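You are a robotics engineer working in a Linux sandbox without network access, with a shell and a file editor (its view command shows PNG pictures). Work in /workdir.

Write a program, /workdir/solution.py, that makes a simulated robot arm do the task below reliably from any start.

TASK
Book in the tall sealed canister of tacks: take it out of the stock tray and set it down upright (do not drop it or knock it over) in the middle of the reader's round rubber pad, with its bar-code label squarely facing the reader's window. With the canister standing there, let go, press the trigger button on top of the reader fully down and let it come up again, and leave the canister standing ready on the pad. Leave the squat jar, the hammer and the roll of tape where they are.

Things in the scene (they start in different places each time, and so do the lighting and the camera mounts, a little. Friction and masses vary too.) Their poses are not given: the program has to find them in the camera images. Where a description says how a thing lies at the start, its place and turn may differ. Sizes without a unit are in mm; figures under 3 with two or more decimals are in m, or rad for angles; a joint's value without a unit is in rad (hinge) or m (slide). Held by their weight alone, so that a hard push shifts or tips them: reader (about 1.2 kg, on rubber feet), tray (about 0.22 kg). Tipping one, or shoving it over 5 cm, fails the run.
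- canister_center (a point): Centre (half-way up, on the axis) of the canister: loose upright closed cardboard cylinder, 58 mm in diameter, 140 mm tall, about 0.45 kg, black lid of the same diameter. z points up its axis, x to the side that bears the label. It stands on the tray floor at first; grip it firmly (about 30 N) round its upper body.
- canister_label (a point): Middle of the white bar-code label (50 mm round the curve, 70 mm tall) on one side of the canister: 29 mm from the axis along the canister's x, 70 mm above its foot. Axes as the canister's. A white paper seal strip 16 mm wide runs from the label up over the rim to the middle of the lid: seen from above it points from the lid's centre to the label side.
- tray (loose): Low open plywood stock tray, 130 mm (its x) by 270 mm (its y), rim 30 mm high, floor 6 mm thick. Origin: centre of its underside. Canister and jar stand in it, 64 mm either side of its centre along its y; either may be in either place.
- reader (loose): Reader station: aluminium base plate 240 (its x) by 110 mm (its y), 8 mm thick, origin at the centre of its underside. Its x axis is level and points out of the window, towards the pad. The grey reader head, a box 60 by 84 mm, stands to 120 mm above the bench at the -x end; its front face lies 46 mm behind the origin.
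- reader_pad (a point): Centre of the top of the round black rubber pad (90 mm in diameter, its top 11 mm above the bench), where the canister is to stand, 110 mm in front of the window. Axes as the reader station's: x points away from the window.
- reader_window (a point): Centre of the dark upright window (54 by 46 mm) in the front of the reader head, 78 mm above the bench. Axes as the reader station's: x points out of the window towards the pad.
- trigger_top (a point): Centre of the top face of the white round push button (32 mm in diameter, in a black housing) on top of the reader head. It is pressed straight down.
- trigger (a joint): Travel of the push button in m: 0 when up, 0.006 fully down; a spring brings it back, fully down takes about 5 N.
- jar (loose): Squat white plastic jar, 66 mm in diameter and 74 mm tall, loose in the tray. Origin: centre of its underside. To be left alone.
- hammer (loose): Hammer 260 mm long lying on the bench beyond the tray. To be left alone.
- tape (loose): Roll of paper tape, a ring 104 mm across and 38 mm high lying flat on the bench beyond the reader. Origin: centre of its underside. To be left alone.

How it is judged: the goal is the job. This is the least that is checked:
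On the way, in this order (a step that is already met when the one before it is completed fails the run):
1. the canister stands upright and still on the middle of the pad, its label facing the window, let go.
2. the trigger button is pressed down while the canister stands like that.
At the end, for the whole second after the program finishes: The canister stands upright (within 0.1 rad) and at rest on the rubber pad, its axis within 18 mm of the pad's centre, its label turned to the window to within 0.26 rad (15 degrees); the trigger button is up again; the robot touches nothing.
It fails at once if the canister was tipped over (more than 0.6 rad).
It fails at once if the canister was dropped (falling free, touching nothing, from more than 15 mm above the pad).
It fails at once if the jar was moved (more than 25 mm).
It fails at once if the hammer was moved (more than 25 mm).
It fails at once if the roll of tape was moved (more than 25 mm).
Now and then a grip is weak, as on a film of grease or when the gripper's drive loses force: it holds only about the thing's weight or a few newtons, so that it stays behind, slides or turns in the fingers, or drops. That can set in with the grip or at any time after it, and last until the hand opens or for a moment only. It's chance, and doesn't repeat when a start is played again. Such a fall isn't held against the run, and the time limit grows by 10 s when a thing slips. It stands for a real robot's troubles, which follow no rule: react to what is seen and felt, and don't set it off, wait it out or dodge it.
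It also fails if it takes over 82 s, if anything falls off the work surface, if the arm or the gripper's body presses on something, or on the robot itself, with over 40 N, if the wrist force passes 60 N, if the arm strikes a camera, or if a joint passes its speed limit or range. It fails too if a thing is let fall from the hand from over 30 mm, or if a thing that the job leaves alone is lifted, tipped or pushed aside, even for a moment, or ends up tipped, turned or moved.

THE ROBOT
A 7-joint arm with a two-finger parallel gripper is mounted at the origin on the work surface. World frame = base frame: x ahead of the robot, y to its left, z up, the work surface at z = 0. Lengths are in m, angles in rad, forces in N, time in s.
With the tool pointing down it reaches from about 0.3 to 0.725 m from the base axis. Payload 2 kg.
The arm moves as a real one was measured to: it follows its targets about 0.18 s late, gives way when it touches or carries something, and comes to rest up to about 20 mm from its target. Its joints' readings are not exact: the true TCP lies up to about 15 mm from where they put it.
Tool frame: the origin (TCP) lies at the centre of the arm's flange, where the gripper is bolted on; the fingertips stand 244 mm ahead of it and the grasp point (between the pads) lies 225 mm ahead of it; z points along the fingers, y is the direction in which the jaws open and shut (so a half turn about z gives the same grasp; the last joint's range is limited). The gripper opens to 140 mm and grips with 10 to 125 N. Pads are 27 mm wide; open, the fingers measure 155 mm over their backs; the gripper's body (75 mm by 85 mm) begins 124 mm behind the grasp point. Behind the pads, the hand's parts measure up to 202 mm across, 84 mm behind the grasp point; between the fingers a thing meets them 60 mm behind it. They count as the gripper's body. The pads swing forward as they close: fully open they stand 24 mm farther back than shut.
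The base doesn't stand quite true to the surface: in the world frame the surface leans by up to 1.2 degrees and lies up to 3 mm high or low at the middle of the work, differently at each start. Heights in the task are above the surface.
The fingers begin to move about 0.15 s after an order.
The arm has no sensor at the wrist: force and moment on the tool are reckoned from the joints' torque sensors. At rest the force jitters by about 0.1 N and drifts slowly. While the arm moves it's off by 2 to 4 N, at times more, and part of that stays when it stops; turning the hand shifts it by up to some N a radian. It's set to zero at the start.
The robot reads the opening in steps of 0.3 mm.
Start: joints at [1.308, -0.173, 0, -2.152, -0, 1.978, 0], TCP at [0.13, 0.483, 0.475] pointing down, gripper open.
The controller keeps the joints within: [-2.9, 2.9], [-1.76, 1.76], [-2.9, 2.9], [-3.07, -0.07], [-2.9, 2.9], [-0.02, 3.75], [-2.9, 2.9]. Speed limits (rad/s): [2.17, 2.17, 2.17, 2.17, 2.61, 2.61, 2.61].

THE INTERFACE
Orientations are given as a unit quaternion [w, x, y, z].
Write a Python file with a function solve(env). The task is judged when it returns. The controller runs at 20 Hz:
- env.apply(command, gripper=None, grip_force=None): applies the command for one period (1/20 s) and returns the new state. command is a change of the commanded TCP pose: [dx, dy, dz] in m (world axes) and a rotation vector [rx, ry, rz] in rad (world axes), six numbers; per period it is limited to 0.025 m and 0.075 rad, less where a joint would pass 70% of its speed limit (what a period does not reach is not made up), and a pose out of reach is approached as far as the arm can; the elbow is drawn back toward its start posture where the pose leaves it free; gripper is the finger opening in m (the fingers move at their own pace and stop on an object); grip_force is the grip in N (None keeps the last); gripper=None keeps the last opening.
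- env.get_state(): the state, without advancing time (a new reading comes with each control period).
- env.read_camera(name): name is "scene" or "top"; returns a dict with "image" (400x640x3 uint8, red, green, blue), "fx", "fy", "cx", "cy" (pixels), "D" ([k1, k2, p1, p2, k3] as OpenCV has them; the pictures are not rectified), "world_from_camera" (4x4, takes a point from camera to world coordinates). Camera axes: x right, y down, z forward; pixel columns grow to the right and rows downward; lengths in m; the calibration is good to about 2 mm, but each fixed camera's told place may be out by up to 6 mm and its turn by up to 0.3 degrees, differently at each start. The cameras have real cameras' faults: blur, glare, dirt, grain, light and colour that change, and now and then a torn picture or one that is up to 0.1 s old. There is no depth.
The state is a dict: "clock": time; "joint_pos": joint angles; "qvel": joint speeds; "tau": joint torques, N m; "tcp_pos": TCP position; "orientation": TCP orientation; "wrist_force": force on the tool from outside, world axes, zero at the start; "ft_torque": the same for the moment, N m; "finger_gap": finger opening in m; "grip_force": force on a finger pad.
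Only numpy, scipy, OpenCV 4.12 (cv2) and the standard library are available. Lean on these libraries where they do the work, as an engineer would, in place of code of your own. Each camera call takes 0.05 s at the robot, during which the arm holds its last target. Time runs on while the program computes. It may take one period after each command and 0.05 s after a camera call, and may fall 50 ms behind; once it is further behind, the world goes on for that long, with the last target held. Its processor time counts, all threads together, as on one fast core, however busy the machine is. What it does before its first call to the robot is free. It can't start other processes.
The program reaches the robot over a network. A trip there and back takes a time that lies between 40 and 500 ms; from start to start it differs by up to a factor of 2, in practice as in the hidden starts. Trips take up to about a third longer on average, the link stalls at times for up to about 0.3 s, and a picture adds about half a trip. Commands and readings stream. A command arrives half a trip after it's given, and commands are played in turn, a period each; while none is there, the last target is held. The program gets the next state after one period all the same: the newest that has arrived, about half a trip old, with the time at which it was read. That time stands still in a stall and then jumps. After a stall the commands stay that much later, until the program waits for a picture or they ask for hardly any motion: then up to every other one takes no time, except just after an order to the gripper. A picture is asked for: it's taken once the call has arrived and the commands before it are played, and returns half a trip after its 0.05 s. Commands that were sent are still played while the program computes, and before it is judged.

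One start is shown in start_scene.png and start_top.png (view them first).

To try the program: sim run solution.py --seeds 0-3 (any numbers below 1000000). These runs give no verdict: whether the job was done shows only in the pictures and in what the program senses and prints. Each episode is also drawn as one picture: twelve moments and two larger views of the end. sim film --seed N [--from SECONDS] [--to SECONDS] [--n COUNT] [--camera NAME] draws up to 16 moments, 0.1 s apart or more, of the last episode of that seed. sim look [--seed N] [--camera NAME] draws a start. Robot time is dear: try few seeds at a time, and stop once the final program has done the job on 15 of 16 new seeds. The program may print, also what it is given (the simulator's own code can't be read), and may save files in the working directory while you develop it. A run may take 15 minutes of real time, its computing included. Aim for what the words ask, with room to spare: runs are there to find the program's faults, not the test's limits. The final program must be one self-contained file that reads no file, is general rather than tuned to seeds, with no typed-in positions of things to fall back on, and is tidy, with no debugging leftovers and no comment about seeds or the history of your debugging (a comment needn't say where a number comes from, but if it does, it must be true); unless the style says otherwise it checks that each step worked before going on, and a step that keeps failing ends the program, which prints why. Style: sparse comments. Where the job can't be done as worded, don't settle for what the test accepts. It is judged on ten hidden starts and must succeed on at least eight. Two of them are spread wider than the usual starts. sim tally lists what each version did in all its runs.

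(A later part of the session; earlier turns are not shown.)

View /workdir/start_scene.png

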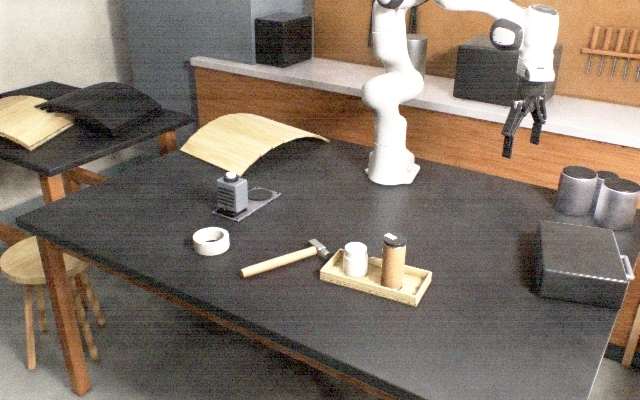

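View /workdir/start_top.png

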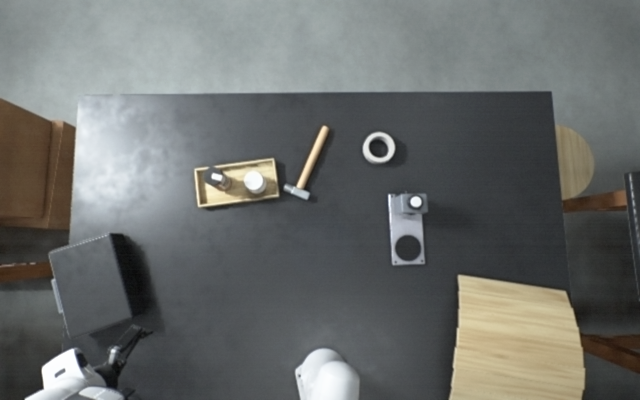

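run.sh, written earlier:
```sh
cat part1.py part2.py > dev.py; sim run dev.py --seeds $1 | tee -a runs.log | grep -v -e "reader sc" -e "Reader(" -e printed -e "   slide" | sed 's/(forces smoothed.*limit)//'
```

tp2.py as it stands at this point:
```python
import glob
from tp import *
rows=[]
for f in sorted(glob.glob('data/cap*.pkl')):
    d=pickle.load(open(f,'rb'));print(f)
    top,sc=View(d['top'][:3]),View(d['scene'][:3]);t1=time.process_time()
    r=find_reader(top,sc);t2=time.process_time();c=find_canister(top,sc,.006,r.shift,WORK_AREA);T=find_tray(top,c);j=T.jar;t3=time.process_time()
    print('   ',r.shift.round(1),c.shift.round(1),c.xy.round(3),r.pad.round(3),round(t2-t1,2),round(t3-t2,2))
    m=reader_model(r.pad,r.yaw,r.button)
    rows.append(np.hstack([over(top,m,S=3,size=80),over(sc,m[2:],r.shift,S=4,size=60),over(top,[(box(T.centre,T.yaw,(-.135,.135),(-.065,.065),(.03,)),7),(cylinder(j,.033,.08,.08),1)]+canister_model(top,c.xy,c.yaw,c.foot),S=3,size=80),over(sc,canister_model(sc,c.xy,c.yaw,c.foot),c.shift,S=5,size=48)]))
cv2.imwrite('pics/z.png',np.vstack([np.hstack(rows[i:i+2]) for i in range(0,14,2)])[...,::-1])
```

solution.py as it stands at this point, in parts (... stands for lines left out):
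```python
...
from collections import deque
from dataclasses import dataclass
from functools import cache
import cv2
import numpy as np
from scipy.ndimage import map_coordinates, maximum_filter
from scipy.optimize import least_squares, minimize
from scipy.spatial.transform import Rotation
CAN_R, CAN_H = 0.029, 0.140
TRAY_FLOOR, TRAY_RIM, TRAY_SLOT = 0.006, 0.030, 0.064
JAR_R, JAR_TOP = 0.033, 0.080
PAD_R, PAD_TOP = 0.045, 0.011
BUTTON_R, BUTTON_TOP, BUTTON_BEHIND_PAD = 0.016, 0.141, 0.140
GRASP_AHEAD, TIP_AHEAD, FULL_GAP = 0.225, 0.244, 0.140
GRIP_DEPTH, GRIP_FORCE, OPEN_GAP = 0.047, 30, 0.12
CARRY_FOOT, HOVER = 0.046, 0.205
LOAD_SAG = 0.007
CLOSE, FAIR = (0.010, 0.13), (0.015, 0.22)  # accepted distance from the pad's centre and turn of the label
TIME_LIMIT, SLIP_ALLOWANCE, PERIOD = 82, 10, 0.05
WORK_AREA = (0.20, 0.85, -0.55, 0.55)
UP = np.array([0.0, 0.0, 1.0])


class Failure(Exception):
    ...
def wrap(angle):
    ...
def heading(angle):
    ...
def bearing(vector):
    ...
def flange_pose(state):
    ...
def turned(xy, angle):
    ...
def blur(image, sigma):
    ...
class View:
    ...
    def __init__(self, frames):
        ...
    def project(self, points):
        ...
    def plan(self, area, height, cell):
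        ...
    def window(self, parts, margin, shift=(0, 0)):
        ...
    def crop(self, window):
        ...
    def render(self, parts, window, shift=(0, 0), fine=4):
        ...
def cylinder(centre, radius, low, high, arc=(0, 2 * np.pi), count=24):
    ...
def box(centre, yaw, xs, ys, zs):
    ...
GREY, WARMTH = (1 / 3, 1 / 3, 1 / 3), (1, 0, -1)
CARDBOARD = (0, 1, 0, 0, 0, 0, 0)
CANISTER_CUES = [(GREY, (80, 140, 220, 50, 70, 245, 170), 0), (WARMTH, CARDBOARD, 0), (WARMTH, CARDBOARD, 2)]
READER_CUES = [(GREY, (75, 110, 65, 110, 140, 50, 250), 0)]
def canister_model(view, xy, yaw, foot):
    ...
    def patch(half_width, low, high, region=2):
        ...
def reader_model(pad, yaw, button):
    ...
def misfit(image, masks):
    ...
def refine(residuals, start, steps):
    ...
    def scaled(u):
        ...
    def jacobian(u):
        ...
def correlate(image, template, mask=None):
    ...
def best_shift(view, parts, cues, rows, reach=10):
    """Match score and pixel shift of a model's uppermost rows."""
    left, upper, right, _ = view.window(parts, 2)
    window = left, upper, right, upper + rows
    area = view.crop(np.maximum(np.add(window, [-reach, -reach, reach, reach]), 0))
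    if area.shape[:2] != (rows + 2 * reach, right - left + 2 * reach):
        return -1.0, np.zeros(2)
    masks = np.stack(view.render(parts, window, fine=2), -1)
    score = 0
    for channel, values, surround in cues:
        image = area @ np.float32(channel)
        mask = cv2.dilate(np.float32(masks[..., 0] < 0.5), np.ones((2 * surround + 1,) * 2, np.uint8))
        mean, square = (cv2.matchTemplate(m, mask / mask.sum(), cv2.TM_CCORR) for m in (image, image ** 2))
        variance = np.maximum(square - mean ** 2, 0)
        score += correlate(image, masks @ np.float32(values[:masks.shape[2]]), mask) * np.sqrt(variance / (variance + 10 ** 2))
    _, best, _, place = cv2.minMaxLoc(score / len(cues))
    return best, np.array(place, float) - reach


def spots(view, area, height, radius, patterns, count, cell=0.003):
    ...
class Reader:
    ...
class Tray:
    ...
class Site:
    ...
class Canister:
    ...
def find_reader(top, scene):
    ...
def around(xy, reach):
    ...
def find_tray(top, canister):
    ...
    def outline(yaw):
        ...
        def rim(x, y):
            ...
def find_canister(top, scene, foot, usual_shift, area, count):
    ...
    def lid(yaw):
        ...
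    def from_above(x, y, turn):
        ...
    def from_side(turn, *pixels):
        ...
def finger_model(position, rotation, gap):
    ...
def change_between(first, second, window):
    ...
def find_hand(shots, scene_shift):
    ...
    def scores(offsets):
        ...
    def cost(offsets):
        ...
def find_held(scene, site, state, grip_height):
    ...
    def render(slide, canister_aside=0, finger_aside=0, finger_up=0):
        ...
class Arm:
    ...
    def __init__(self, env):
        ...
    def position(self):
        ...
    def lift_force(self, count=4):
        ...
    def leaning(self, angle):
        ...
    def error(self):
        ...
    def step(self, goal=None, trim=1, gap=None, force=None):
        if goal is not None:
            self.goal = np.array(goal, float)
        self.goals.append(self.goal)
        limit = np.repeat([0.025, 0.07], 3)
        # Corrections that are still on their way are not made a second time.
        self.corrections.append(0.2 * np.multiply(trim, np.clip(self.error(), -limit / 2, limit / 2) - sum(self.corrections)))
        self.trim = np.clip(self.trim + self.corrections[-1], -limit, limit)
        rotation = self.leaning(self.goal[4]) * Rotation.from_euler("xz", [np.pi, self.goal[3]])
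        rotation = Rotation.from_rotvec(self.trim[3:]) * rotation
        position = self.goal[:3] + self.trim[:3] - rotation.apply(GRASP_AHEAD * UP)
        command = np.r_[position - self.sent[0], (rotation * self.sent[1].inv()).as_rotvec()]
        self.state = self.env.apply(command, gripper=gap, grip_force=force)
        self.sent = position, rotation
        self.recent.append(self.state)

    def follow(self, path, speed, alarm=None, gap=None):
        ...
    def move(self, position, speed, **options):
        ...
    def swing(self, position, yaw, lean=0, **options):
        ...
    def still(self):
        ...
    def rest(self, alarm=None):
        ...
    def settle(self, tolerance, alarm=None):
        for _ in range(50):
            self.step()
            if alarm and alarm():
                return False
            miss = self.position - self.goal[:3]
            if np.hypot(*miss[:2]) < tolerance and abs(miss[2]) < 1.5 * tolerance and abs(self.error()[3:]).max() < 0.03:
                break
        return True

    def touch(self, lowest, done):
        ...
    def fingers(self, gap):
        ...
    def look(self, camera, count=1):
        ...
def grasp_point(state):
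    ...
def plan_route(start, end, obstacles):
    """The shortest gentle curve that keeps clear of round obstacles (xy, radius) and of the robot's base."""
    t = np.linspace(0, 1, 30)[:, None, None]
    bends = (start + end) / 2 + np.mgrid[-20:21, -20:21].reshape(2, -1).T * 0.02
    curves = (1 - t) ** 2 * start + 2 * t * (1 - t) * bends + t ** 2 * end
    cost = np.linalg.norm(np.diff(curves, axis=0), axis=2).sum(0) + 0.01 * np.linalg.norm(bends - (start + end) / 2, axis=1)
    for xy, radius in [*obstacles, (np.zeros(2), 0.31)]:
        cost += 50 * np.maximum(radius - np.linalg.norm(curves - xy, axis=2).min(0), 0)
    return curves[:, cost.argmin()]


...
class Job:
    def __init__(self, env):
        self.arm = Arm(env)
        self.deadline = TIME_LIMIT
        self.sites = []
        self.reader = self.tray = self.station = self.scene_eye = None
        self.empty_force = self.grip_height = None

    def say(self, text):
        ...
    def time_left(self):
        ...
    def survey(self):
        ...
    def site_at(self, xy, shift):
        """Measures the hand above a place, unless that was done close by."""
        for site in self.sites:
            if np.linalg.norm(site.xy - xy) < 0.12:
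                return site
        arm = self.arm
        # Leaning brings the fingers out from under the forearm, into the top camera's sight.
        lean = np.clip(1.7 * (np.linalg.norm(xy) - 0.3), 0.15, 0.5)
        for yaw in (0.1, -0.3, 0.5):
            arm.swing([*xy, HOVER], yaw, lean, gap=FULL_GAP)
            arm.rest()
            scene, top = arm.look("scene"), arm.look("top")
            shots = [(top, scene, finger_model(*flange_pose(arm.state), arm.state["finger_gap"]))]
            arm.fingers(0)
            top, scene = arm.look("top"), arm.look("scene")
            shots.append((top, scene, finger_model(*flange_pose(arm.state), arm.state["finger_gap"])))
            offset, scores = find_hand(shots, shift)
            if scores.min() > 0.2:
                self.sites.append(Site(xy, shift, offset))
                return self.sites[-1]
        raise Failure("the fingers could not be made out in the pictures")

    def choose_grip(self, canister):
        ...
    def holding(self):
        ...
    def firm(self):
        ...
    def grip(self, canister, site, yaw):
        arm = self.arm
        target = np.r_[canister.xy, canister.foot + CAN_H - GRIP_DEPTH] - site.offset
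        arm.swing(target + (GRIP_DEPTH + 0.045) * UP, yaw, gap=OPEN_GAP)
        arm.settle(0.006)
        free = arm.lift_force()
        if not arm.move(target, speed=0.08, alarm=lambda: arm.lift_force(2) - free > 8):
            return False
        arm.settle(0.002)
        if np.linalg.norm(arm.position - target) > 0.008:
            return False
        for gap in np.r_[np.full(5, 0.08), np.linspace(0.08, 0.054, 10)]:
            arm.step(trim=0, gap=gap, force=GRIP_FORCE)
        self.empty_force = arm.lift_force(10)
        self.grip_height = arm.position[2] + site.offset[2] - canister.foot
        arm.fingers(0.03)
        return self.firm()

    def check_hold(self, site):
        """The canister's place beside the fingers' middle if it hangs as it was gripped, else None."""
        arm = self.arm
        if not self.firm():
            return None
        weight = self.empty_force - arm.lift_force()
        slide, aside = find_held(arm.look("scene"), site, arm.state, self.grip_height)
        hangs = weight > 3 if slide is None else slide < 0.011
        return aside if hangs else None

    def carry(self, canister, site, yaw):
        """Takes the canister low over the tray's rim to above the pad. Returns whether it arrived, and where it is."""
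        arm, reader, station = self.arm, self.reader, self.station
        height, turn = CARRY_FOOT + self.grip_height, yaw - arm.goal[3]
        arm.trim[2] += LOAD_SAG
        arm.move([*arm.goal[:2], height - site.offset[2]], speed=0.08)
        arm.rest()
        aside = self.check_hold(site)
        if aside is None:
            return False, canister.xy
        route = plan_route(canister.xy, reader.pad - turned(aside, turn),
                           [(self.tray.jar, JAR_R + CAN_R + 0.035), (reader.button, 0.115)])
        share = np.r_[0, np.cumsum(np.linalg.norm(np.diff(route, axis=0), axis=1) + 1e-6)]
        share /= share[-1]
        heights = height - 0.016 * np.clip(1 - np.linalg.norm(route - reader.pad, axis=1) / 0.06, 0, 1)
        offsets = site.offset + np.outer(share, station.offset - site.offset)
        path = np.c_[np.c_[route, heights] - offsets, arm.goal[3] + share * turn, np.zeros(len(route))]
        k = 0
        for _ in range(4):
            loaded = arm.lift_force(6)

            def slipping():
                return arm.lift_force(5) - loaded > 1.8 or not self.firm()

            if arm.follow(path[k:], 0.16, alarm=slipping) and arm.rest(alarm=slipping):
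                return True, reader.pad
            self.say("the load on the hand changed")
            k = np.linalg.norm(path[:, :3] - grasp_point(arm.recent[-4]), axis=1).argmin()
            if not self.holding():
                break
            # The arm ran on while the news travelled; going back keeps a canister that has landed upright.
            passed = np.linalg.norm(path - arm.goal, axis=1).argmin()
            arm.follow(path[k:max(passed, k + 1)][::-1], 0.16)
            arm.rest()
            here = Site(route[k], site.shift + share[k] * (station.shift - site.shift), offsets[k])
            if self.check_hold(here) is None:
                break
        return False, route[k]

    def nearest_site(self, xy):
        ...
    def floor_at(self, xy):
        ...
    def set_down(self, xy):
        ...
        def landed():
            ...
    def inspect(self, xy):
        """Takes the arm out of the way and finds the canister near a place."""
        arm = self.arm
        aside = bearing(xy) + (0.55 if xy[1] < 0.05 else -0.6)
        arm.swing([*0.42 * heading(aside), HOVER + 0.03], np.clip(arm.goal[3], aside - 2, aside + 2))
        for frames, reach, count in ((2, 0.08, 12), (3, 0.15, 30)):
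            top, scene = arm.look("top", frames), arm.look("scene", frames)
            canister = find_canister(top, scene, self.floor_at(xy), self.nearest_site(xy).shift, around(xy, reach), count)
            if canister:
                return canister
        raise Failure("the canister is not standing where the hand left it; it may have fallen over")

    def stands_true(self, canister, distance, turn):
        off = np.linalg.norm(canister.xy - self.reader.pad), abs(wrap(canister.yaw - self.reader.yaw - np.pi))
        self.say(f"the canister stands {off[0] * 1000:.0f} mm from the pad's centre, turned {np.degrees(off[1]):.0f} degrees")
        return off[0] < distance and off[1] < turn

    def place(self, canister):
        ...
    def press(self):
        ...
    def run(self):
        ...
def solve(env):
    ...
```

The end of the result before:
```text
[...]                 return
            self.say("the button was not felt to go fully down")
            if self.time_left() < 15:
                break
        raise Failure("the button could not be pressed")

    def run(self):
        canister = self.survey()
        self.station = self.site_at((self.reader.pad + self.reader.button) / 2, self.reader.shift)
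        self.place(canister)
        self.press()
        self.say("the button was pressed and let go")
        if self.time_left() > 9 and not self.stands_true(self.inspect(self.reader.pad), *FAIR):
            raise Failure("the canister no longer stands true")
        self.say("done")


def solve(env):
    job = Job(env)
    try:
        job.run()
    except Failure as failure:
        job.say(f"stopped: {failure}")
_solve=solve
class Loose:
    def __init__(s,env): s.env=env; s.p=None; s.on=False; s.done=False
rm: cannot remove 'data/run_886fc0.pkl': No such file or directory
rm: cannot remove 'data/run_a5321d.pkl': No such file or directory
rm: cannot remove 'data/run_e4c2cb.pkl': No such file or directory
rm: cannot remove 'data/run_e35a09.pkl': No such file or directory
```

```bash
cd /workdir; sh run.sh 11,14 | grep -v -e "can scores" -e drawn; sim run inj.py --seeds 7,12 | grep -v -e "reader sc" -e "Reader("
```

```text
seed 11: ran (45.75 s, 2.87 s of it while the program computed)
  peaks : {'wrist_N': 14.42, 'joint_speed': 0.52}
    [ 10.5 s] hand [-6.5  2.  -0.4] [0.21 0.65]
    [ 15.9 s] hand [-10.3  -0.8   4.2] [0.22 0.52]
    [ 20.6 s] grip 0.0572 29.8 miss [ 0.6 -0.5  2.8]
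    [ 22.5 s] weight 4.7 slide -3.469446951953614e-18 aside [ 0.5 -1.1]
    [ 30.8 s] touch -1.3 miss [ 1.2 -1.   8.4]
    [ 35.2 s] the canister stands 7 mm from the pad's centre, turned 2 degrees
       [ 7.5 -0.1] [0.8 0.1]
    [ 40.5 s] pressed [ 0.3 -0.3 -6. ] 10.4 stroke 3.5 12
    [ 41.5 s] the button was pressed and let go
    [ 44.0 s] the canister stands 7 mm from the pad's centre, turned 2 degrees
       [7.5 0.2] [0.7 0.1]
    [ 44.0 s] done
    data/run_1d3c76.pkl
seed 14: ran (54.93 s, 2.08 s of it while the program computed)
  peaks : {'wrist_N': 13.51, 'joint_speed': 0.59}
    [  7.8 s] hand [ 0.3  7.5 -3.6] [0.29 0.63]
    [ 12.0 s] hand [-4.3  7.7 -0.3] [0.39 0.27]
    [ 16.5 s] grip 0.0575 29.9 miss [-0.1  0.7 -0.5]
    [ 18.3 s] weight 4.5 slide 0.008999999999999994 aside [ 2.5 -4.3]
    [ 24.8 s] touch -1.0 miss [ 1.2 -0.4  8. ]
    [ 28.9 s] the canister stands 12 mm from the pad's centre, turned 0 degrees
       [ 3.8 11.4] [-0.   0.3]
    [ 35.3 s] grip 0.0572 29.8 miss [ 1.8 -0.6  1.7]
    [ 37.1 s] weight 4.4 slide 0.0029999999999999957 aside [-0.7  0.8]
    [ 40.4 s] touch 0.5 miss [ 1.9 -0.5  8. ]
    [ 44.5 s] the canister stands 2 mm from the pad's centre, turned 3 degrees
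       [ 1.5 -1.7] [0.1 0.3]
    [ 49.8 s] pressed [ 0.8  0.  -5.6] 10.5 stroke 3.4 11
    [ 50.8 s] the button was pressed and let go
    [ 53.2 s] the canister stands 2 mm from the pad's centre, turned 3 degrees
       [ 1.5 -1.7] [0.1 0.2]
    [ 53.2 s] done
    data/run_a2d320.pkl
2 run
seed 7: ran (62.38 s, 3.25 s of it while the program computed)
  peaks (forces smoothed over 0.04 s; joint_speed as a share of its limit): {'wrist_N': 15.49, 'joint_speed': 0.54}
  printed:
      can scores [0.81, 0.69, 0.52]
    [  9.7 s] hand [1.4 2.6 4.8] [0.31 0.55]
    [ 14.8 s] hand [-2.7  1.  -5.3] [0.36 0.46]
    [ 19.4 s] grip 0.0572 29.8 miss [ 1.1 -0.4  0.4]
       slide 0.006 0.58
    [ 21.2 s] weight 4.1 slide 0.005999999999999995 aside [ 1.1 -2. ]
    loosen 22.9
    [ 23.4 s] the load on the hand changed
       slide 0.048 0.7
    [ 25.3 s] weight -3.0 slide 0.04799999999999999 aside [-1.   1.5]
    [ 25.3 s] the canister slipped
    [ 25.5 s] touch 46.5 miss [-4.5  1.5  4.1]
      can scores [0.82, 0.43, 0.3]
    [ 29.4 s] the canister stands 390 mm from the pad's centre, turned 87 degrees
       [105.6 375.2] [ 0.4 -1.8]
    [ 34.4 s] hand [-3.2  2.  -0.3] [0.32 0.43]
    [ 38.8 s] grip 0.0572 29.8 miss [ 0.6 -1.4  1.1]
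       slide 0.003 0.77
    [ 40.5 s] weight 4.0 slide 0.0029999999999999957 aside [-1.3  2. ]
    [ 47.3 s] touch -1.9 miss [ 2.9 -2.5 14.6]
      can scores [0.7, 0.43, 0.32]
    [ 51.9 s] the canister stands 4 mm from the pad's centre, turned 2 degrees
       [ 4.3 -1.4] [0.1 0.1]
    [ 57.3 s] pressed [ 1.   1.2 -5. ] 11.7 stroke 2.8 13
    [ 58.3 s] the button was pressed and let go
      can scores [0.64, 0.41, 0.3]
    [ 60.5 s] the canister stands 5 mm from the pad's centre, turned 3 degrees
       [ 4.4 -1.4] [0.1 0.1]
    [ 60.5 s] done
    data/run_f301ae.pkl
seed 12: ran (65.41 s, 3.89 s of it while the program computed)
  peaks (forces smoothed over 0.04 s; joint_speed as a share of its limit): {'wrist_N': 14.43, 'joint_speed': 0.5}
  printed:
      can scores [0.9, 0.46, 0.41]
    [ 11.1 s] hand [ 0.9  6.6 -2. ] [0.36 0.49]
    [ 16.1 s] hand [-3.7  5.4  1.2] [0.33 0.39]
    [ 21.3 s] grip 0.0575 29.7 miss [-0.1 -1.6 -0.2]
       slide 0.006 0.88
    [ 23.2 s] weight 6.6 slide 0.005999999999999995 aside [ 1.6 -2.7]
    loosen 24.9917
    [ 25.5 s] the load on the hand changed
       slide 0.048 0.89
    [ 27.6 s] weight -3.4 slide 0.04799999999999999 aside [-0.3  0.5]
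    [ 27.6 s] the canister slipped
    [ 27.8 s] touch 52.5 miss [ 3.1 -0.6  5.3]
      can scores [0.91, 0.53, 0.51]
    [ 32.1 s] the canister stands 349 mm from the pad's centre, turned 118 degrees
       [137.9 320.8] [0.9 0.9]
    [ 36.8 s] hand [ 1.   7.7 -0.5] [0.3  0.52]
    [ 41.3 s] grip 0.0572 30.0 miss [-0.9 -0.9  1.1]
       slide -0.0 0.79
    [ 43.4 s] weight 6.8 slide -3.469446951953614e-18 aside [-0.1  0.1]
    [ 49.7 s] touch 0.9 miss [ 1.9 -1.8 10.7]
      can scores [0.76, 0.52, 0.49]
    [ 54.4 s] the canister stands 2 mm from the pad's centre, turned 2 degrees
       [0.5 2.3] [0.3 0.5]
    [ 59.6 s] pressed [ 1.4 -0.2 -2.6] 11.2 stroke 2.7 10
    [ 60.6 s] the button was pressed and let go
      can scores [0.76, 0.52, 0.49]
    [ 63.2 s] the canister stands 3 mm from the pad's centre, turned 2 degrees
       [0.7 2.5] [0.2 0.4]
    [ 63.2 s] done
    data/run_f6102e.pkl
seed 7 drawn, picture: /workdir/pics/film_40_7.png
seed 12 drawn, picture: /workdir/pics/film_40_12.png
2 run
```

```bash
cd /workdir; python3 - <<'E'
def rep(a,b):
    global s
    assert a in s,a
    s=s.replace(a,b)
s=open('part2.py').read()
rep("scores.min() > 0.2","(scores > [0.15, 0.2]).all()")
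rep('''"""The canister's place beside the fingers' middle if it hangs as it was gripped, else None."""''','''"""How the canister has shifted in the hand (x, y, z) if it still hangs well, else None."""''')
rep('''        hangs = weight > 3 if slide is None else slide < 0.011
        return aside if hangs else None
''','''        if slide is None:
            return np.zeros(3) if weight > 3 else None
        return np.r_[aside, -max(slide - 0.005, 0)] if slide < 0.014 else None
''')
rep('''        aside = self.check_hold(site)
        if aside is None:''','''        in_hand = self.check_hold(site)
        if in_hand is None:''')
rep("turned(aside, turn)","turned(in_hand[:2], turn)")
rep("heights = height - 0.016","heights = height - in_hand[2] - 0.016")
rep('''            if np.hypot(*miss[:2]) < tolerance and abs(miss[2]) < 1.5 * tolerance and abs(self.error()[3:]).max() < 0.03:''','''            upright = abs(self.error()[3:]).max() < 0.03
            if upright and np.hypot(*miss[:2]) < tolerance and abs(miss[2]) < 1.5 * tolerance:''')
rep('''    bends = (start + end) / 2 + np.mgrid[-20:21, -20:21].reshape(2, -1).T * 0.02
    curves = (1 - t) ** 2 * start + 2 * t * (1 - t) * bends + t ** 2 * end
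    cost = np.linalg.norm(np.diff(curves, axis=0), axis=2).sum(0) + 0.01 * np.linalg.norm(bends - (start + end) / 2, axis=1)
''','''    bends = np.mgrid[-20:21, -20:21].reshape(2, -1).T * 0.02
    curves = (1 - t) * start + t * end + 2 * t * (1 - t) * bends
    cost = np.linalg.norm(np.diff(curves, axis=0), axis=2).sum(0) + 0.01 * np.linalg.norm(bends, axis=1)
''')
rep('''        self.corrections.append(0.2 * np.multiply(trim, np.clip(self.error(), -limit / 2, limit / 2) - sum(self.corrections)))
''','''        error = np.clip(self.error(), -limit / 2, limit / 2) - sum(self.corrections)
        self.corrections.append(0.2 * error * trim)
''')
rep('''            canister = find_canister(top, scene, self.floor_at(xy), self.nearest_site(xy).shift, around(xy, reach), count)
''','''            canister = find_canister(top, scene, self.floor_at(xy), shift, around(xy, reach), count)
''')
rep('''        arm = self.arm
        aside = bearing(xy)''','''        arm, shift = self.arm, self.nearest_site(xy).shift
        aside = bearing(xy)''')
rep('''        off = np.linalg.norm(canister.xy - self.reader.pad), abs(wrap(canister.yaw - self.reader.yaw - np.pi))
        self.say(f"the canister stands {off[0] * 1000:.0f} mm from the pad's centre, turned {np.degrees(off[1]):.0f} degrees")
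''','''        off = np.linalg.norm(canister.xy - self.reader.pad)
        askew = abs(wrap(canister.yaw - self.reader.yaw - np.pi))
        self.say(f"the canister stands {off * 1000:.0f} mm from the pad's centre, {np.degrees(askew):.0f} deg askew")
''')
rep("off[0] < distance and off[1] < turn","off < distance and askew < turn")
rep('''        self.arm = Arm(env)''','''        self.arm = Arm(env)''')
open('part2.py','w').write(s)
s=open('part1.py').read()
rep('''        score += correlate(image, masks @ np.float32(values[:masks.shape[2]]), mask) * np.sqrt(variance / (variance + 10 ** 2))
''','''        template = masks @ np.float32(values[:masks.shape[2]])
        score += correlate(image, template, mask) * np.sqrt(variance / (variance + 10 ** 2))
''')
rep("LOAD_SAG = 0.007","LOAD_SAG = 0.007  # how far the arm gives under the canister")
rep("CARRY_FOOT, HOVER = 0.046, 0.205","CARRY_FOOT, HOVER = 0.046, 0.205  # heights of the carried canister's foot and of the empty hand's grasp point")
open('part1.py','w').write(s)
E
cat part1.py part2.py > dev.py; grep -v '#DBG' dev.py > solution.py; awk 'length>120' solution.py; sed -n 345,505p solution.py; sim run solution.py --seeds 100-107 | sed 's/(forces smoothed.*limit)//' | grep -v printed
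```

```text
            (tip - [-0.006, 0.065], tip - [-0.004, 0.035], 0.004, 0.008)]
    rim = heading(np.arange(8) * np.pi / 4)
    parts = []
    for a, b, radius, half_width in bars:
        outline = np.vstack([a + radius * rim, b + radius * rim])
        points = np.vstack([np.c_[np.full(len(outline), x), outline] for x in (-half_width, half_width)])
        parts += [(rotation.apply(points * [1, side, 1]) + position, 1) for side in (-1, 1)]
    return parts


def change_between(first, second, window):
    """0..1 per pixel: how surely two views differ, beyond exposure, banding, grain and a creep of the arm."""
    rows, columns = slice(window[1], window[3]), slice(window[0], window[2])
    a, b = blur(first.image[rows], 0.6), blur(second.image[rows], 0.6)
    difference = a - b * np.median((a[:, columns] + 10) / (b[:, columns] + 10), axis=(0, 1))
    difference = difference[:, columns] - np.median(difference[:, ::3], axis=1, keepdims=True)
    size = np.sqrt(difference.mean(2) ** 2 + 0.3 * difference.var(2))
    slope = np.minimum(*(np.hypot(*np.gradient(blur(image[:, columns].mean(2), 1))) for image in (a, b)))
    return np.float32(1 - np.exp(-size ** 2 / ((3 * np.median(size) + 5) ** 2 + (2 * slope) ** 2)))


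def find_hand(shots, scene_shift):
    """Offset of the hand as seen from the hand as read, from what changes when the fingers shut.

    shots holds (top, scene, finger model) for the open and the shut hand. Returns the offset and each view's match.
    """
    (*opened, open_parts), (*shut, shut_parts) = shots
    centre = np.vstack([points for points, _ in open_parts]).mean(0)
    reach, maps = 14, []
    for a, b, shift in zip(opened, shut, (np.zeros(2), scene_shift)):
        window = a.window(open_parts + shut_parts, 6, shift)
        template = abs(a.render(open_parts, window, shift)[1] - a.render(shut_parts, window, shift)[1])
        area = a.window(open_parts + shut_parts, 6 + reach, shift)
        change = change_between(a, b, area)
        maps.append((a, correlate(change - blur(change, 4), template - blur(template, 4)),
                     np.subtract(window[:2], area[:2]) - a.project(centre)))

    def scores(offsets):
        return np.array([map_coordinates(match, (view.project(centre + offsets) + origin).T[::-1], mode="nearest")
                         for view, match, origin in maps])

    def cost(offsets):
        return 0.02 * np.sum((offsets / 0.01) ** 2, 1) - scores(offsets).sum(0)

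    grid = np.mgrid[-15:16, -15:16, -12:13].reshape(3, -1).T * 0.002
    start = grid[cost(grid).argmin()]
    offset = minimize(lambda x: -scores(x[None]).sum(), start, method="Nelder-Mead",
                      options=dict(initial_simplex=start + 0.001 * np.eye(4, 3), xatol=2e-4, fatol=1e-3)).x
    return offset, scores(offset[None])[:, 0]


def find_held(scene, site, state, grip_height):
    """How far the held canister has slid down (None if it can't be made out) and lies beside the fingers (xy)."""
    position, rotation = flange_pose(state)
    position = position + site.offset
    centre = position + rotation.apply(GRASP_AHEAD * UP)
    foot, sight = centre[2] - grip_height, (scene.eye - centre)[:2]
    across = np.r_[heading(bearing(sight) + np.pi / 2), 0]
    finger = [points for points, _ in finger_model(position, rotation, state["finger_gap"])
              if (points.mean(0) - centre)[:2] @ sight > 0]
    window = scene.window([(cylinder(centre, CAN_R, foot + 0.07, foot + CAN_H + 0.01), 1)], 4, site.shift)

    def render(slide, canister_aside=0, finger_aside=0, finger_up=0):
        xy, top = centre + canister_aside * across, foot + CAN_H - slide
        parts = [(cylinder(xy, CAN_R, foot, top - 0.010), 1), (cylinder(xy, CAN_R, top - 0.010, top), 2)]
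        parts += [(points + finger_aside * across + finger_up * UP, 3) for points in finger]
        return scene.render(parts, window, site.shift)

    warmth = scene.crop(window) @ np.float32(WARMTH)
    score, slide = max((correlate(warmth, render(slide)[1]).item(), slide) for slide in np.arange(-0.012, 0.05, 0.003))
    if score < 0.3:
        return None, np.zeros(2)
    p = refine(lambda p: misfit(scene.crop(window), render(*p)), [slide, 0, 0, 0], [0.001] * 4)
    return slide, np.clip(p[1] - p[2], -0.006, 0.006) * across[:2]


# ---------------------------------------------------------------- moving the arm

class Arm:
    """Steers to goals (x, y, z of the grasp point, yaw, outward lean) and trims out friction and load."""

    def __init__(self, env):
        self.env = env
        self.state = env.get_state()
        self.sent = flange_pose(self.state)
        self.goal = np.r_[self.position, bearing(self.sent[1].apply([1, 0, 0])), 0]
        self.trim = np.zeros(6)
        self.corrections = deque(maxlen=11)
        self.goals = deque(maxlen=14)
        self.recent = deque([self.state], maxlen=12)

    @property
    def position(self):
        return grasp_point(self.state)

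    def lift_force(self, count=4):
        return np.mean([state["wrist_force"][2] for state in list(self.recent)[-count:]])

    def leaning(self, angle):
        return Rotation.from_rotvec([*angle * heading(bearing(self.goal) - np.pi / 2), 0])

    def error(self):
        """Position and turn error, not counting the lag behind the goals of the last moments."""
        low, high = np.min(self.goals, 0), np.max(self.goals, 0)
        rotation = flange_pose(self.state)[1]
        lean = np.arcsin(rotation.apply(UP)[:2] @ heading(bearing(self.goal)))
        rotation = self.leaning(-np.clip(lean, low[4], high[4])) * rotation
        yaw = self.goal[3] + wrap(bearing(rotation.apply([1, 0, 0])) - self.goal[3])
        pose = np.r_[self.position, yaw]
        error = np.clip(pose, low[:4], high[:4]) - pose
        return np.r_[error[:3], np.cross(rotation.apply(UP), -UP)[:2], error[3]]

    def step(self, goal=None, trim=1, gap=None, force=None):
        if goal is not None:
            self.goal = np.array(goal, float)
        self.goals.append(self.goal)
        limit = np.repeat([0.025, 0.07], 3)
        # Corrections that are still on their way are not made a second time.
        error = np.clip(self.error(), -limit / 2, limit / 2) - sum(self.corrections)
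        self.corrections.append(0.2 * error * trim)
        self.trim = np.clip(self.trim + self.corrections[-1], -limit, limit)
        rotation = self.leaning(self.goal[4]) * Rotation.from_euler("xz", [np.pi, self.goal[3]])
        rotation = Rotation.from_rotvec(self.trim[3:]) * rotation
        position = self.goal[:3] + self.trim[:3] - rotation.apply(GRASP_AHEAD * UP)
        command = np.r_[position - self.sent[0], (rotation * self.sent[1].inv()).as_rotvec()]
        self.state = self.env.apply(command, gripper=gap, grip_force=force)
        self.sent = position, rotation
        self.recent.append(self.state)

    def follow(self, path, speed, alarm=None, gap=None):
        """Runs smoothly through a list of goals. Returns False if the alarm stopped it."""
        path = np.vstack([self.goal, path])
        legs = np.diff(path, axis=0)
        wrist = np.diff(path[:, 3] - np.arctan2(path[:, 1], path[:, 0]))
        times = np.max([np.linalg.norm(legs[:, :3], axis=1) / speed, abs(legs[:, 3]) / 1.3, abs(legs[:, 4]) / 0.5,
                        abs(wrist) / 1.6], 0)
        times = np.r_[0, np.cumsum(times + 1e-6)]
        ramp = 10
        pace = np.convolve(np.ones(int(np.ceil(times[-1] / PERIOD))), np.hanning(ramp + 2)[1:-1])
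        for t in np.cumsum(pace) / pace.sum() * times[-1]:
            self.step([np.interp(t, times, column) for column in path.T], gap=gap)
            gap = None
            if alarm and alarm():
                return False
        return True

    def move(self, position, speed, **options):
        return self.follow([[*position, *self.goal[3:]]], speed, **options)

    def swing(self, position, yaw, lean=0, **options):
        """Moves round the base rather than across it."""
        ends = np.array([[bearing(p), np.hypot(*p[:2]), *p[2:]] for p in (self.goal, [*position, yaw, lean])])
        polar = np.linspace(*ends, 20)
        self.follow(np.c_[heading(polar[:, 0]) * polar[:, 1:2], polar[:, 2:]], 0.42, **options)

    def still(self):
        states = list(self.recent)[-4:]
        fresh = states[-1]["clock"] - states[0]["clock"] > 0.1
        return fresh and np.linalg.norm(grasp_point(states[-1]) - grasp_point(states[0])) < 0.0004

    def rest(self, alarm=None):
seed 100: ran (46.31 s, 2.84 s of it while the program computed)
  peaks : {'wrist_N': 16.4, 'joint_speed': 0.5}
    [ 35.4 s] the canister stands 9 mm from the pad's centre, 4 deg askew
    [ 41.8 s] the button was pressed and let go
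    [ 44.5 s] the canister stands 9 mm from the pad's centre, 4 deg askew
    [ 44.5 s] done
seed 101: ran (46.67 s, 2.97 s of it while the program computed)
  peaks : {'wrist_N': 13.67, 'joint_speed': 0.42}
    [ 35.6 s] the canister stands 8 mm from the pad's centre, 0 deg askew
    [ 42.5 s] the button was pressed and let go
    [ 44.9 s] the canister stands 8 mm from the pad's centre, 0 deg askew
    [ 44.9 s] done
seed 102: ran (41.2 s, 2.96 s of it while the program computed)
  peaks : {'wrist_N': 11.87, 'joint_speed': 0.59}
    [ 30.7 s] the canister stands 9 mm from the pad's centre, 1 deg askew
    [ 37.0 s] the button was pressed and let go
    [ 39.5 s] the canister stands 9 mm from the pad's centre, 1 deg askew
    [ 39.5 s] done
seed 103: ran (44.58 s, 2.93 s of it while the program computed)
  peaks : {'wrist_N': 14.04, 'joint_speed': 0.48}
    [ 33.8 s] the canister stands 6 mm from the pad's centre, 1 deg askew
    [ 40.4 s] the button was pressed and let go
    [ 42.8 s] the canister stands 6 mm from the pad's centre, 2 deg askew
    [ 42.8 s] done
seed 104: ran (43.55 s, 2.73 s of it while the program computed)
  peaks : {'wrist_N': 13.5, 'joint_speed': 0.46}
    [ 33.2 s] the canister stands 3 mm from the pad's centre, 3 deg askew
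    [ 39.5 s] the button was pressed and let go
    [ 41.8 s] the canister stands 4 mm from the pad's centre, 1 deg askew
    [ 41.8 s] done
seed 105: ran (59.03 s, 3.21 s of it while the program computed)
  peaks : {'wrist_N': 13.16, 'joint_speed': 0.5}
    [ 32.7 s] the canister stands 11 mm from the pad's centre, 2 deg askew
    [ 48.1 s] the canister stands 2 mm from the pad's centre, 1 deg askew
    [ 54.7 s] the button was pressed and let go
    [ 57.3 s] the canister stands 1 mm from the pad's centre, 1 deg askew
    [ 57.3 s] done
seed 106: ran (42.73 s, 2.9 s of it while the program computed)
  peaks : {'wrist_N': 14.25, 'joint_speed': 0.58}
    [ 31.9 s] the canister stands 4 mm from the pad's centre, 1 deg askew
    [ 38.5 s] the button was pressed and let go
    [ 40.9 s] the canister stands 4 mm from the pad's centre, 1 deg askew
    [ 40.9 s] done
seed 107: ran (58.4 s, 3.36 s of it while the program computed)
  peaks : {'wrist_N': 14.29, 'joint_speed': 0.51}
    [ 32.4 s] the canister stands 11 mm from the pad's centre, 2 deg askew
    [ 47.9 s] the canister stands 2 mm from the pad's centre, 2 deg askew
    [ 54.2 s] the button was pressed and let go
    [ 56.6 s] the canister stands 2 mm from the pad's centre, 2 deg askew
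    [ 56.6 s] done
seed 100 drawn, picture: /workdir/pics/film_48_100.png
seed 101 drawn, picture: /workdir/pics/film_48_101.png
seed 102 drawn, picture: /workdir/pics/film_48_102.png
seed 103 drawn, picture: /workdir/pics/film_48_103.png
seed 104 drawn, picture: /workdir/pics/film_48_104.png
seed 105 drawn, picture: /workdir/pics/film_48_105.png
seed 106 drawn, picture: /workdir/pics/film_48_106.png
seed 107 drawn, picture: /workdir/pics/film_48_107.png
8 run
```

```bash
cd /workdir; sim run solution.py --seeds 108-115 | sed 's/(forces smoothed.*limit)//' | grep -v -e printed -e drawn; python3 - <<'E'
import cv2,glob,numpy as np
ims=[]
for s in range(100,116):
    im=cv2.imread(sorted(glob.glob(f'pics/film_*_{s}.png'))[-1])
    c=cv2.resize(im[775:1030,140:480],None,fx=1.45,fy=1.45,interpolation=cv2.INTER_CUBIC);cv2.putText(c,str(s),(5,20),0,.7,(0,255,255),2);ims.append(c)
cv2.imwrite('pics/z.png',np.vstack([np.hstack(ims[i:i+4]) for i in range(0,16,4)]))
E
```

View /workdir/pics/z.png

```text
seed 108: ran (43.48 s, 2.76 s of it while the program computed)
  peaks : {'wrist_N': 16.34, 'joint_speed': 0.55}
    [ 32.7 s] the canister stands 4 mm from the pad's centre, 3 deg askew
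    [ 39.3 s] the button was pressed and let go
    [ 41.8 s] the canister stands 4 mm from the pad's centre, 2 deg askew
    [ 41.8 s] done
seed 109: ran (44.3 s, 3.27 s of it while the program computed)
  peaks : {'wrist_N': 14.79, 'joint_speed': 0.45}
    [ 33.9 s] the canister stands 10 mm from the pad's centre, 4 deg askew
    [ 40.1 s] the button was pressed and let go
    [ 42.4 s] the canister stands 9 mm from the pad's centre, 5 deg askew
    [ 42.4 s] done
seed 110: ran (45.46 s, 2.83 s of it while the program computed)
  peaks : {'wrist_N': 12.33, 'joint_speed': 0.52}
    [ 35.0 s] the canister stands 4 mm from the pad's centre, 2 deg askew
    [ 41.2 s] the button was pressed and let go
    [ 43.7 s] the canister stands 4 mm from the pad's centre, 1 deg askew
    [ 43.7 s] done
seed 111: ran (43.37 s, 2.95 s of it while the program computed)
  peaks : {'wrist_N': 13.81, 'joint_speed': 0.49}
    [ 33.4 s] the canister stands 9 mm from the pad's centre, 1 deg askew
    [ 39.5 s] the button was pressed and let go
    [ 41.6 s] the canister stands 9 mm from the pad's centre, 1 deg askew
    [ 41.6 s] done
seed 112: ran (44.32 s, 3.2 s of it while the program computed)
  peaks : {'wrist_N': 14.47, 'joint_speed': 0.51}
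    [ 33.6 s] the canister stands 7 mm from the pad's centre, 3 deg askew
    [ 40.2 s] the button was pressed and let go
    [ 42.5 s] the canister stands 7 mm from the pad's centre, 2 deg askew
    [ 42.5 s] done
seed 113: ran (46.51 s, 3.07 s of it while the program computed)
  peaks : {'wrist_N': 15.16, 'joint_speed': 0.51}
    [ 34.7 s] the canister stands 4 mm from the pad's centre, 2 deg askew
    [ 42.1 s] the button was pressed and let go
    [ 44.7 s] the canister stands 4 mm from the pad's centre, 2 deg askew
    [ 44.7 s] done
seed 114: ran (43.0 s, 3.05 s of it while the program computed)
  peaks : {'wrist_N': 14.1, 'joint_speed': 0.52}
    [ 32.8 s] the canister stands 4 mm from the pad's centre, 0 deg askew
    [ 39.2 s] the button was pressed and let go
    [ 41.2 s] the canister stands 4 mm from the pad's centre, 0 deg askew
    [ 41.2 s] done
seed 115: ran (59.1 s, 2.92 s of it while the program computed)
  peaks : {'wrist_N': 13.47, 'joint_speed': 0.51}
    [ 33.7 s] the canister stands 12 mm from the pad's centre, 2 deg askew
    [ 48.6 s] the canister stands 2 mm from the pad's centre, 1 deg askew
    [ 54.8 s] the button was pressed and let go
    [ 57.4 s] the canister stands 2 mm from the pad's centre, 1 deg askew
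    [ 57.4 s] done
8 run
```

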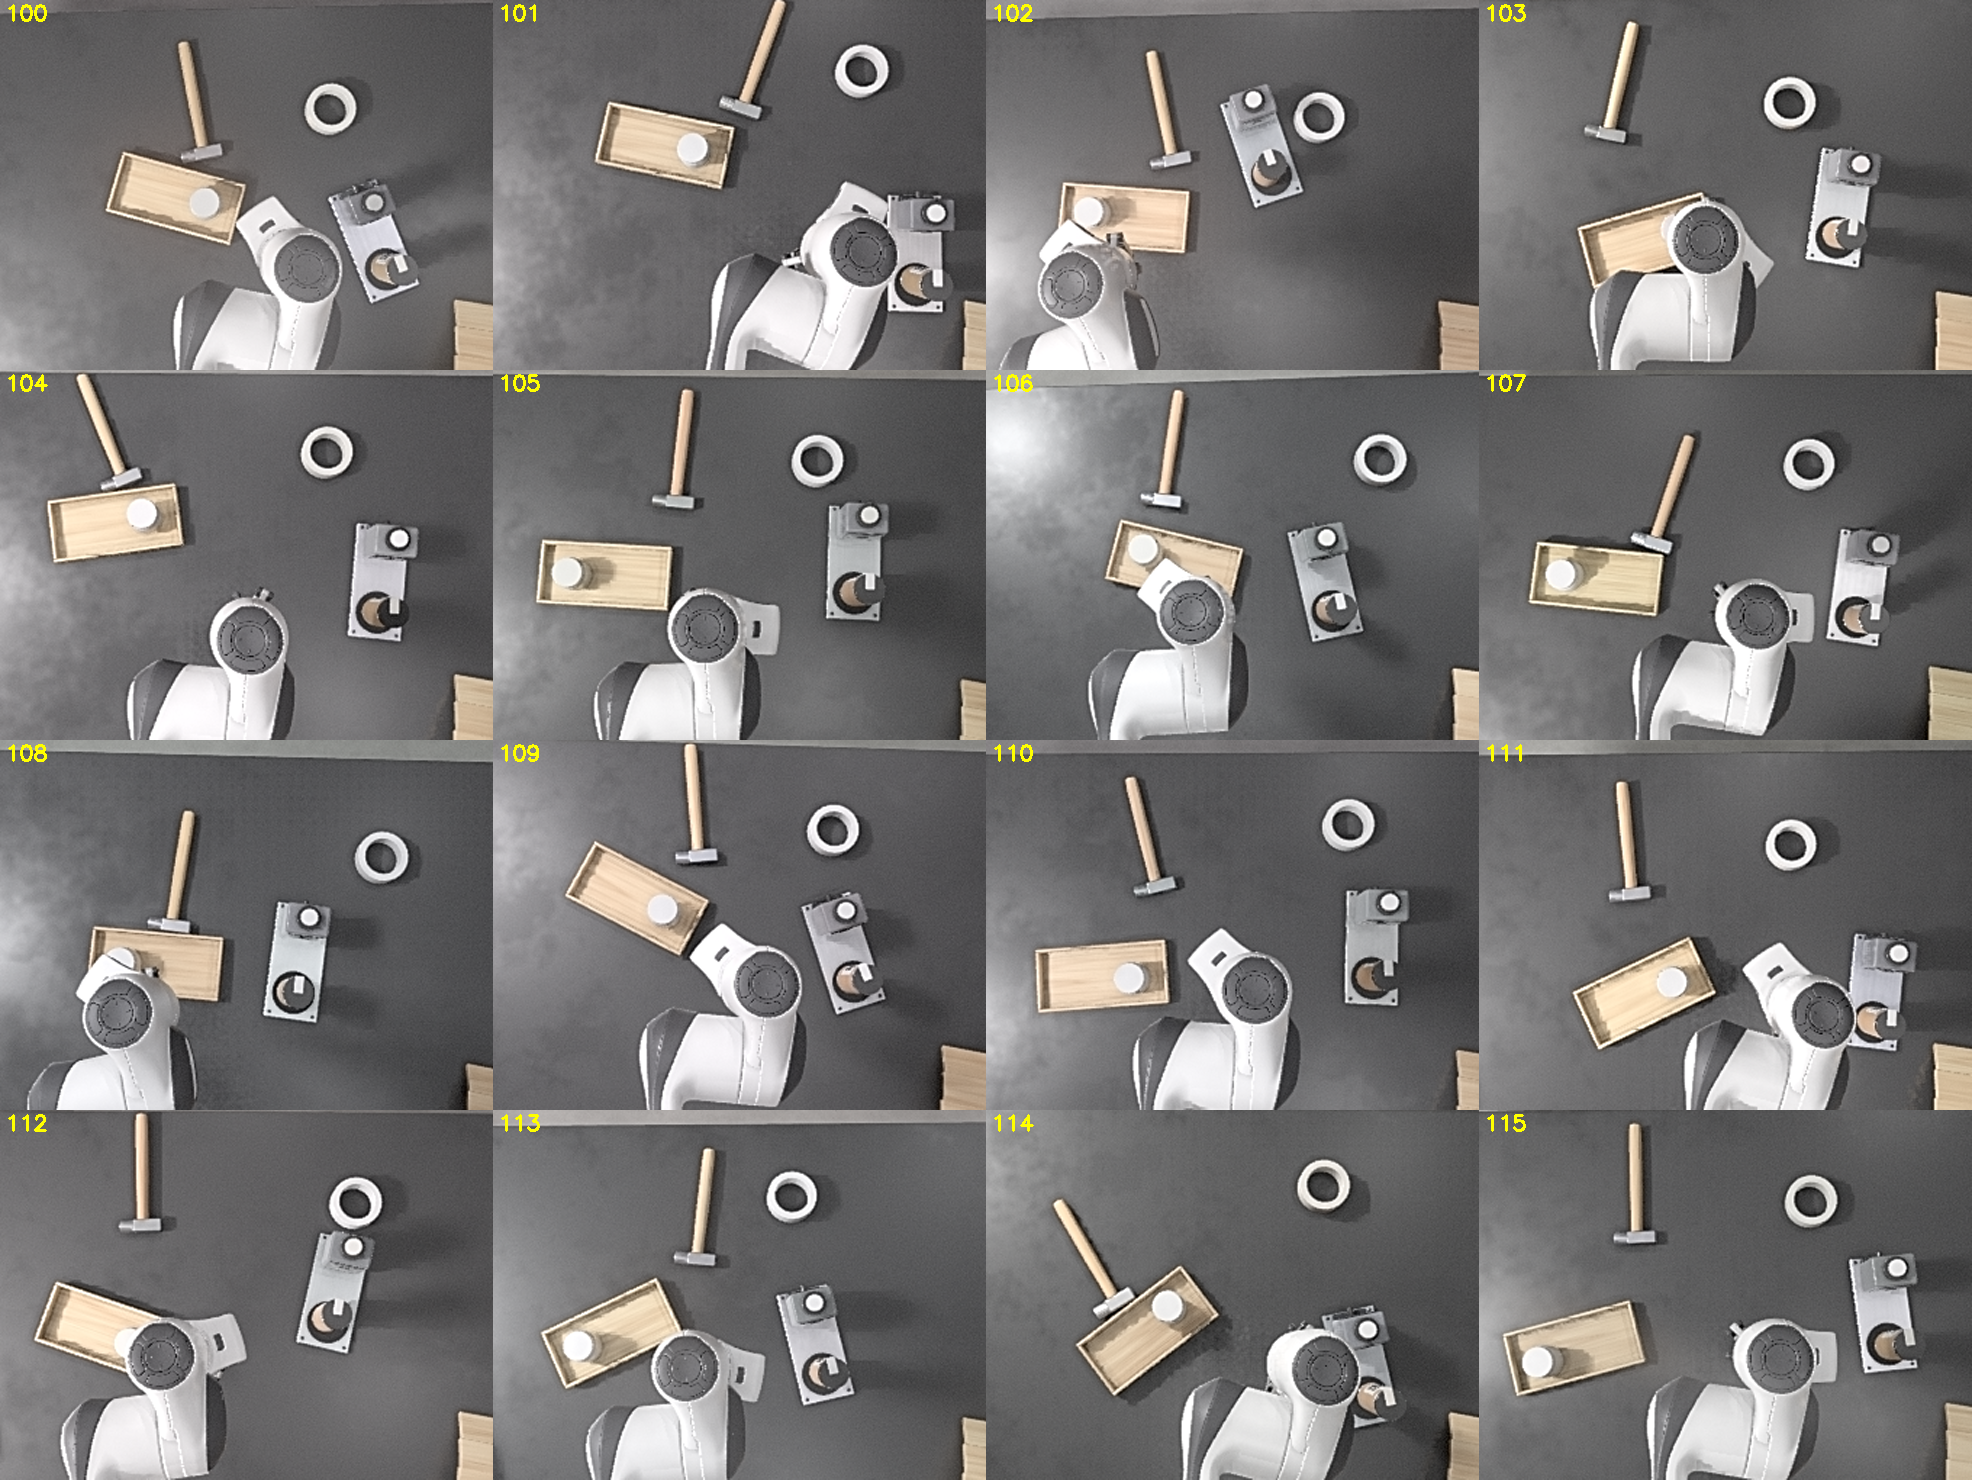

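```bash
cd /workdir; python3 - <<'E'
import cv2,glob,numpy as np
ims=[]
for s in range(100,116):
    im=cv2.imread(sorted(glob.glob(f'pics/film_*_{s}.png'))[-1]).astype(int)
    a,b=im[0:225,0:300],im[450:675,900:1200]
    d=np.abs(a-b).max(2); o=(b*.6).astype(np.uint8); o[d>45]=(0,0,255)
    ims.append(cv2.resize(o[60:190,50:250],None,fx=2.3,fy=2.3))
cv2.imwrite('pics/z.png',np.vstack([np.hstack(ims[i:i+4]) for i in range(0,16,4)]))
E
grep -nE "DBG|seed|pickle|open\(" solution.py; sim tally | tail -20
```

View /workdir/pics/z.png

```text
version 1, cap.py: 2 runs, on seeds 0-1; peak wrist force 0 N, highest fall 0 mm, largest shift of a thing to be left alone 0 mm
version 2, ex1.py: 1 runs, on seeds 0; peak wrist force 30 N, highest fall 0 mm, largest shift of a thing to be left alone 0 mm
version 3, cap.py: 12 runs, on seeds 2-13; peak wrist force 0 N, highest fall 0 mm, largest shift of a thing to be left alone 0 mm
version 4, dev.py: 1 runs, on seeds 0; peak wrist force 12 N, highest fall 0 mm, largest shift of a thing to be left alone 0 mm
version 5, dev.py: 4 runs, on seeds 1-4; peak wrist force 14 N, highest fall 0 mm, largest shift of a thing to be left alone 0 mm
version 6, dev.py: 4 runs, on seeds 4-7; peak wrist force 14 N, highest fall 0 mm, largest shift of a thing to be left alone 1 mm
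version 7, dev.py: 8 runs, on seeds 8-15; peak wrist force 15 N, highest fall 0 mm, largest shift of a thing to be left alone 0 mm
version 8, dev.py: 2 runs, on seeds 11,14; peak wrist force 4 N, highest fall 0 mm, largest shift of a thing to be left alone 0 mm
version 9, inj.py: 2 runs, on seeds 7,12; peak wrist force 2 N, highest fall 0 mm, largest shift of a thing to be left alone 0 mm
version 10, dev.py: 2 runs, on seeds 11,14; peak wrist force 14 N, highest fall 0 mm, largest shift of a thing to be left alone 0 mm
version 11, inj.py: 2 runs, on seeds 7,12; peak wrist force 16 N, highest fall 33 mm, largest shift of a thing to be left alone 0 mm
version 12, solution.py as it stands: 16 runs, on seeds 100-115; peak wrist force 16 N, highest fall 0 mm, largest shift of a thing to be left alone 0 mm
```

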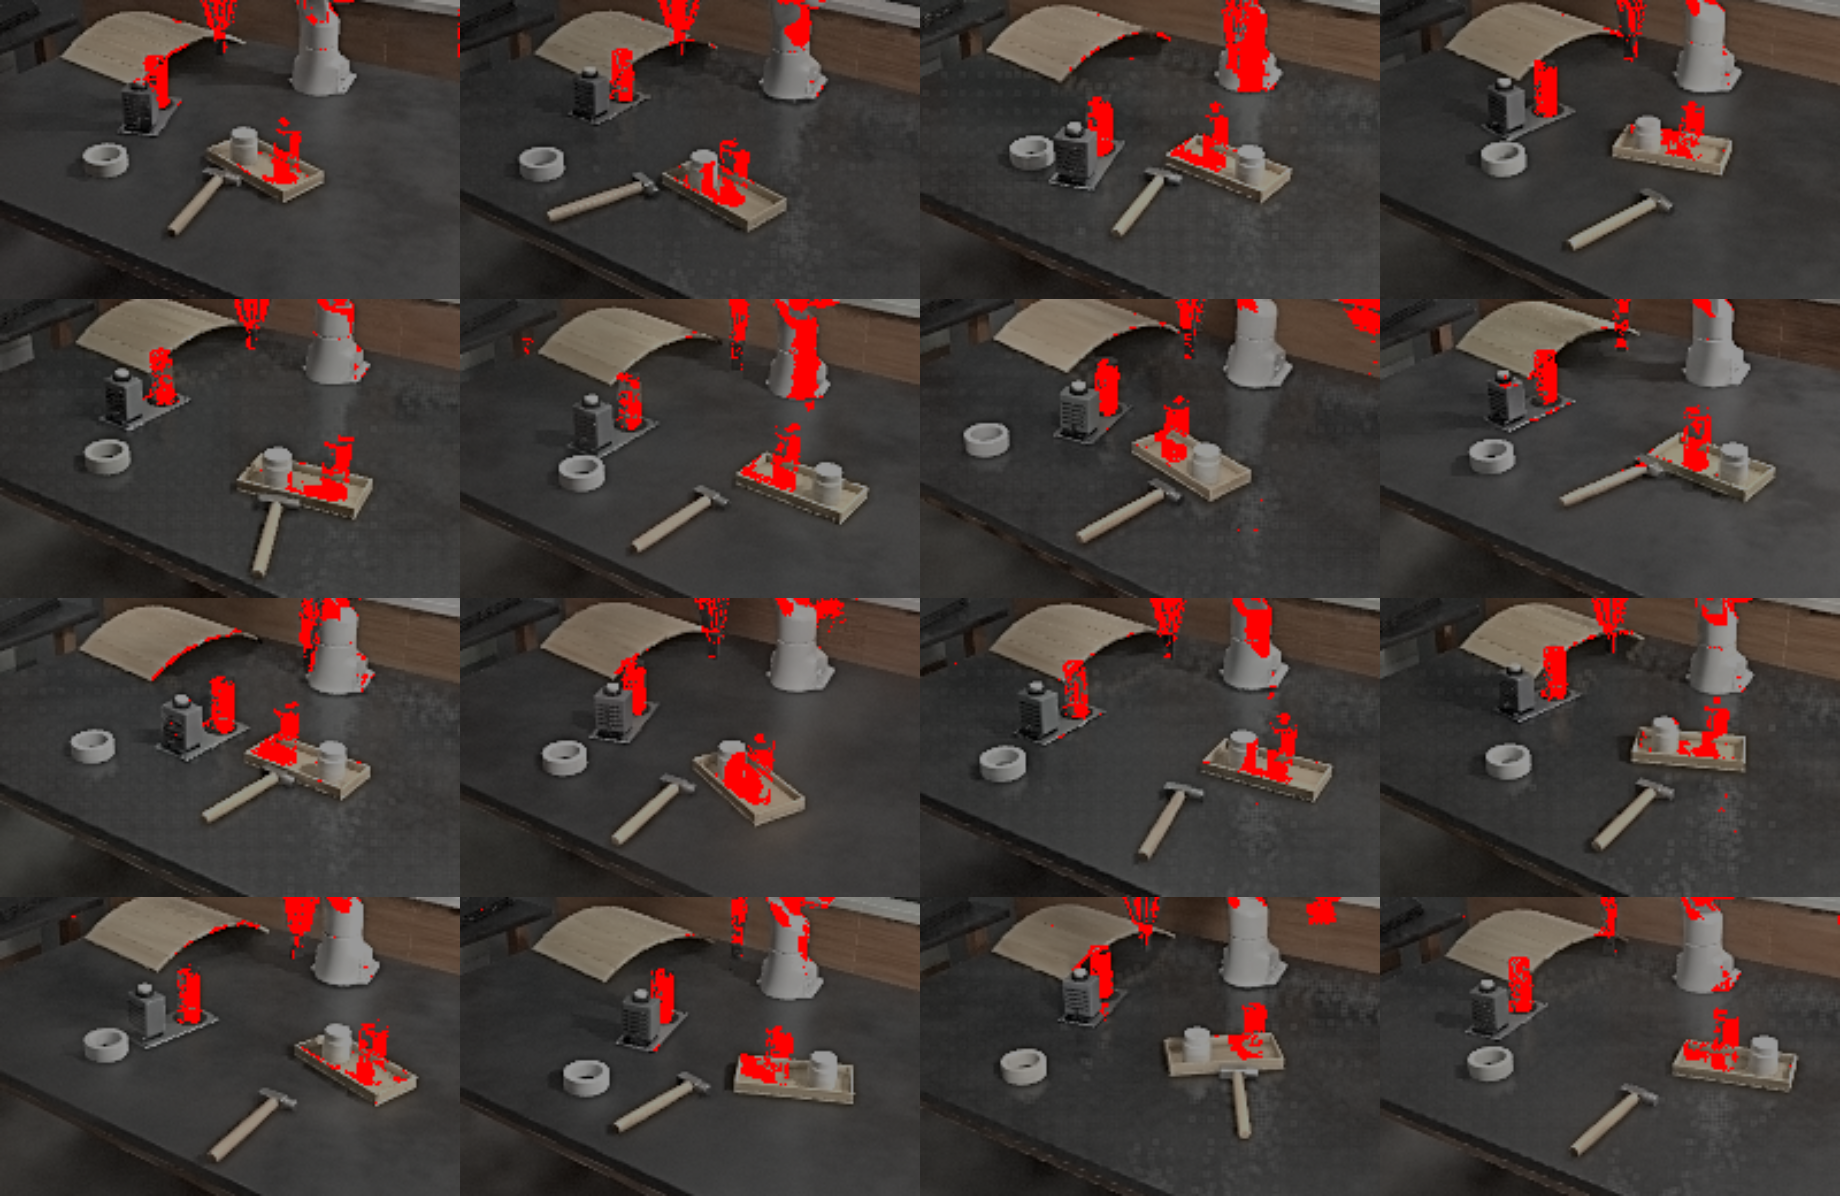

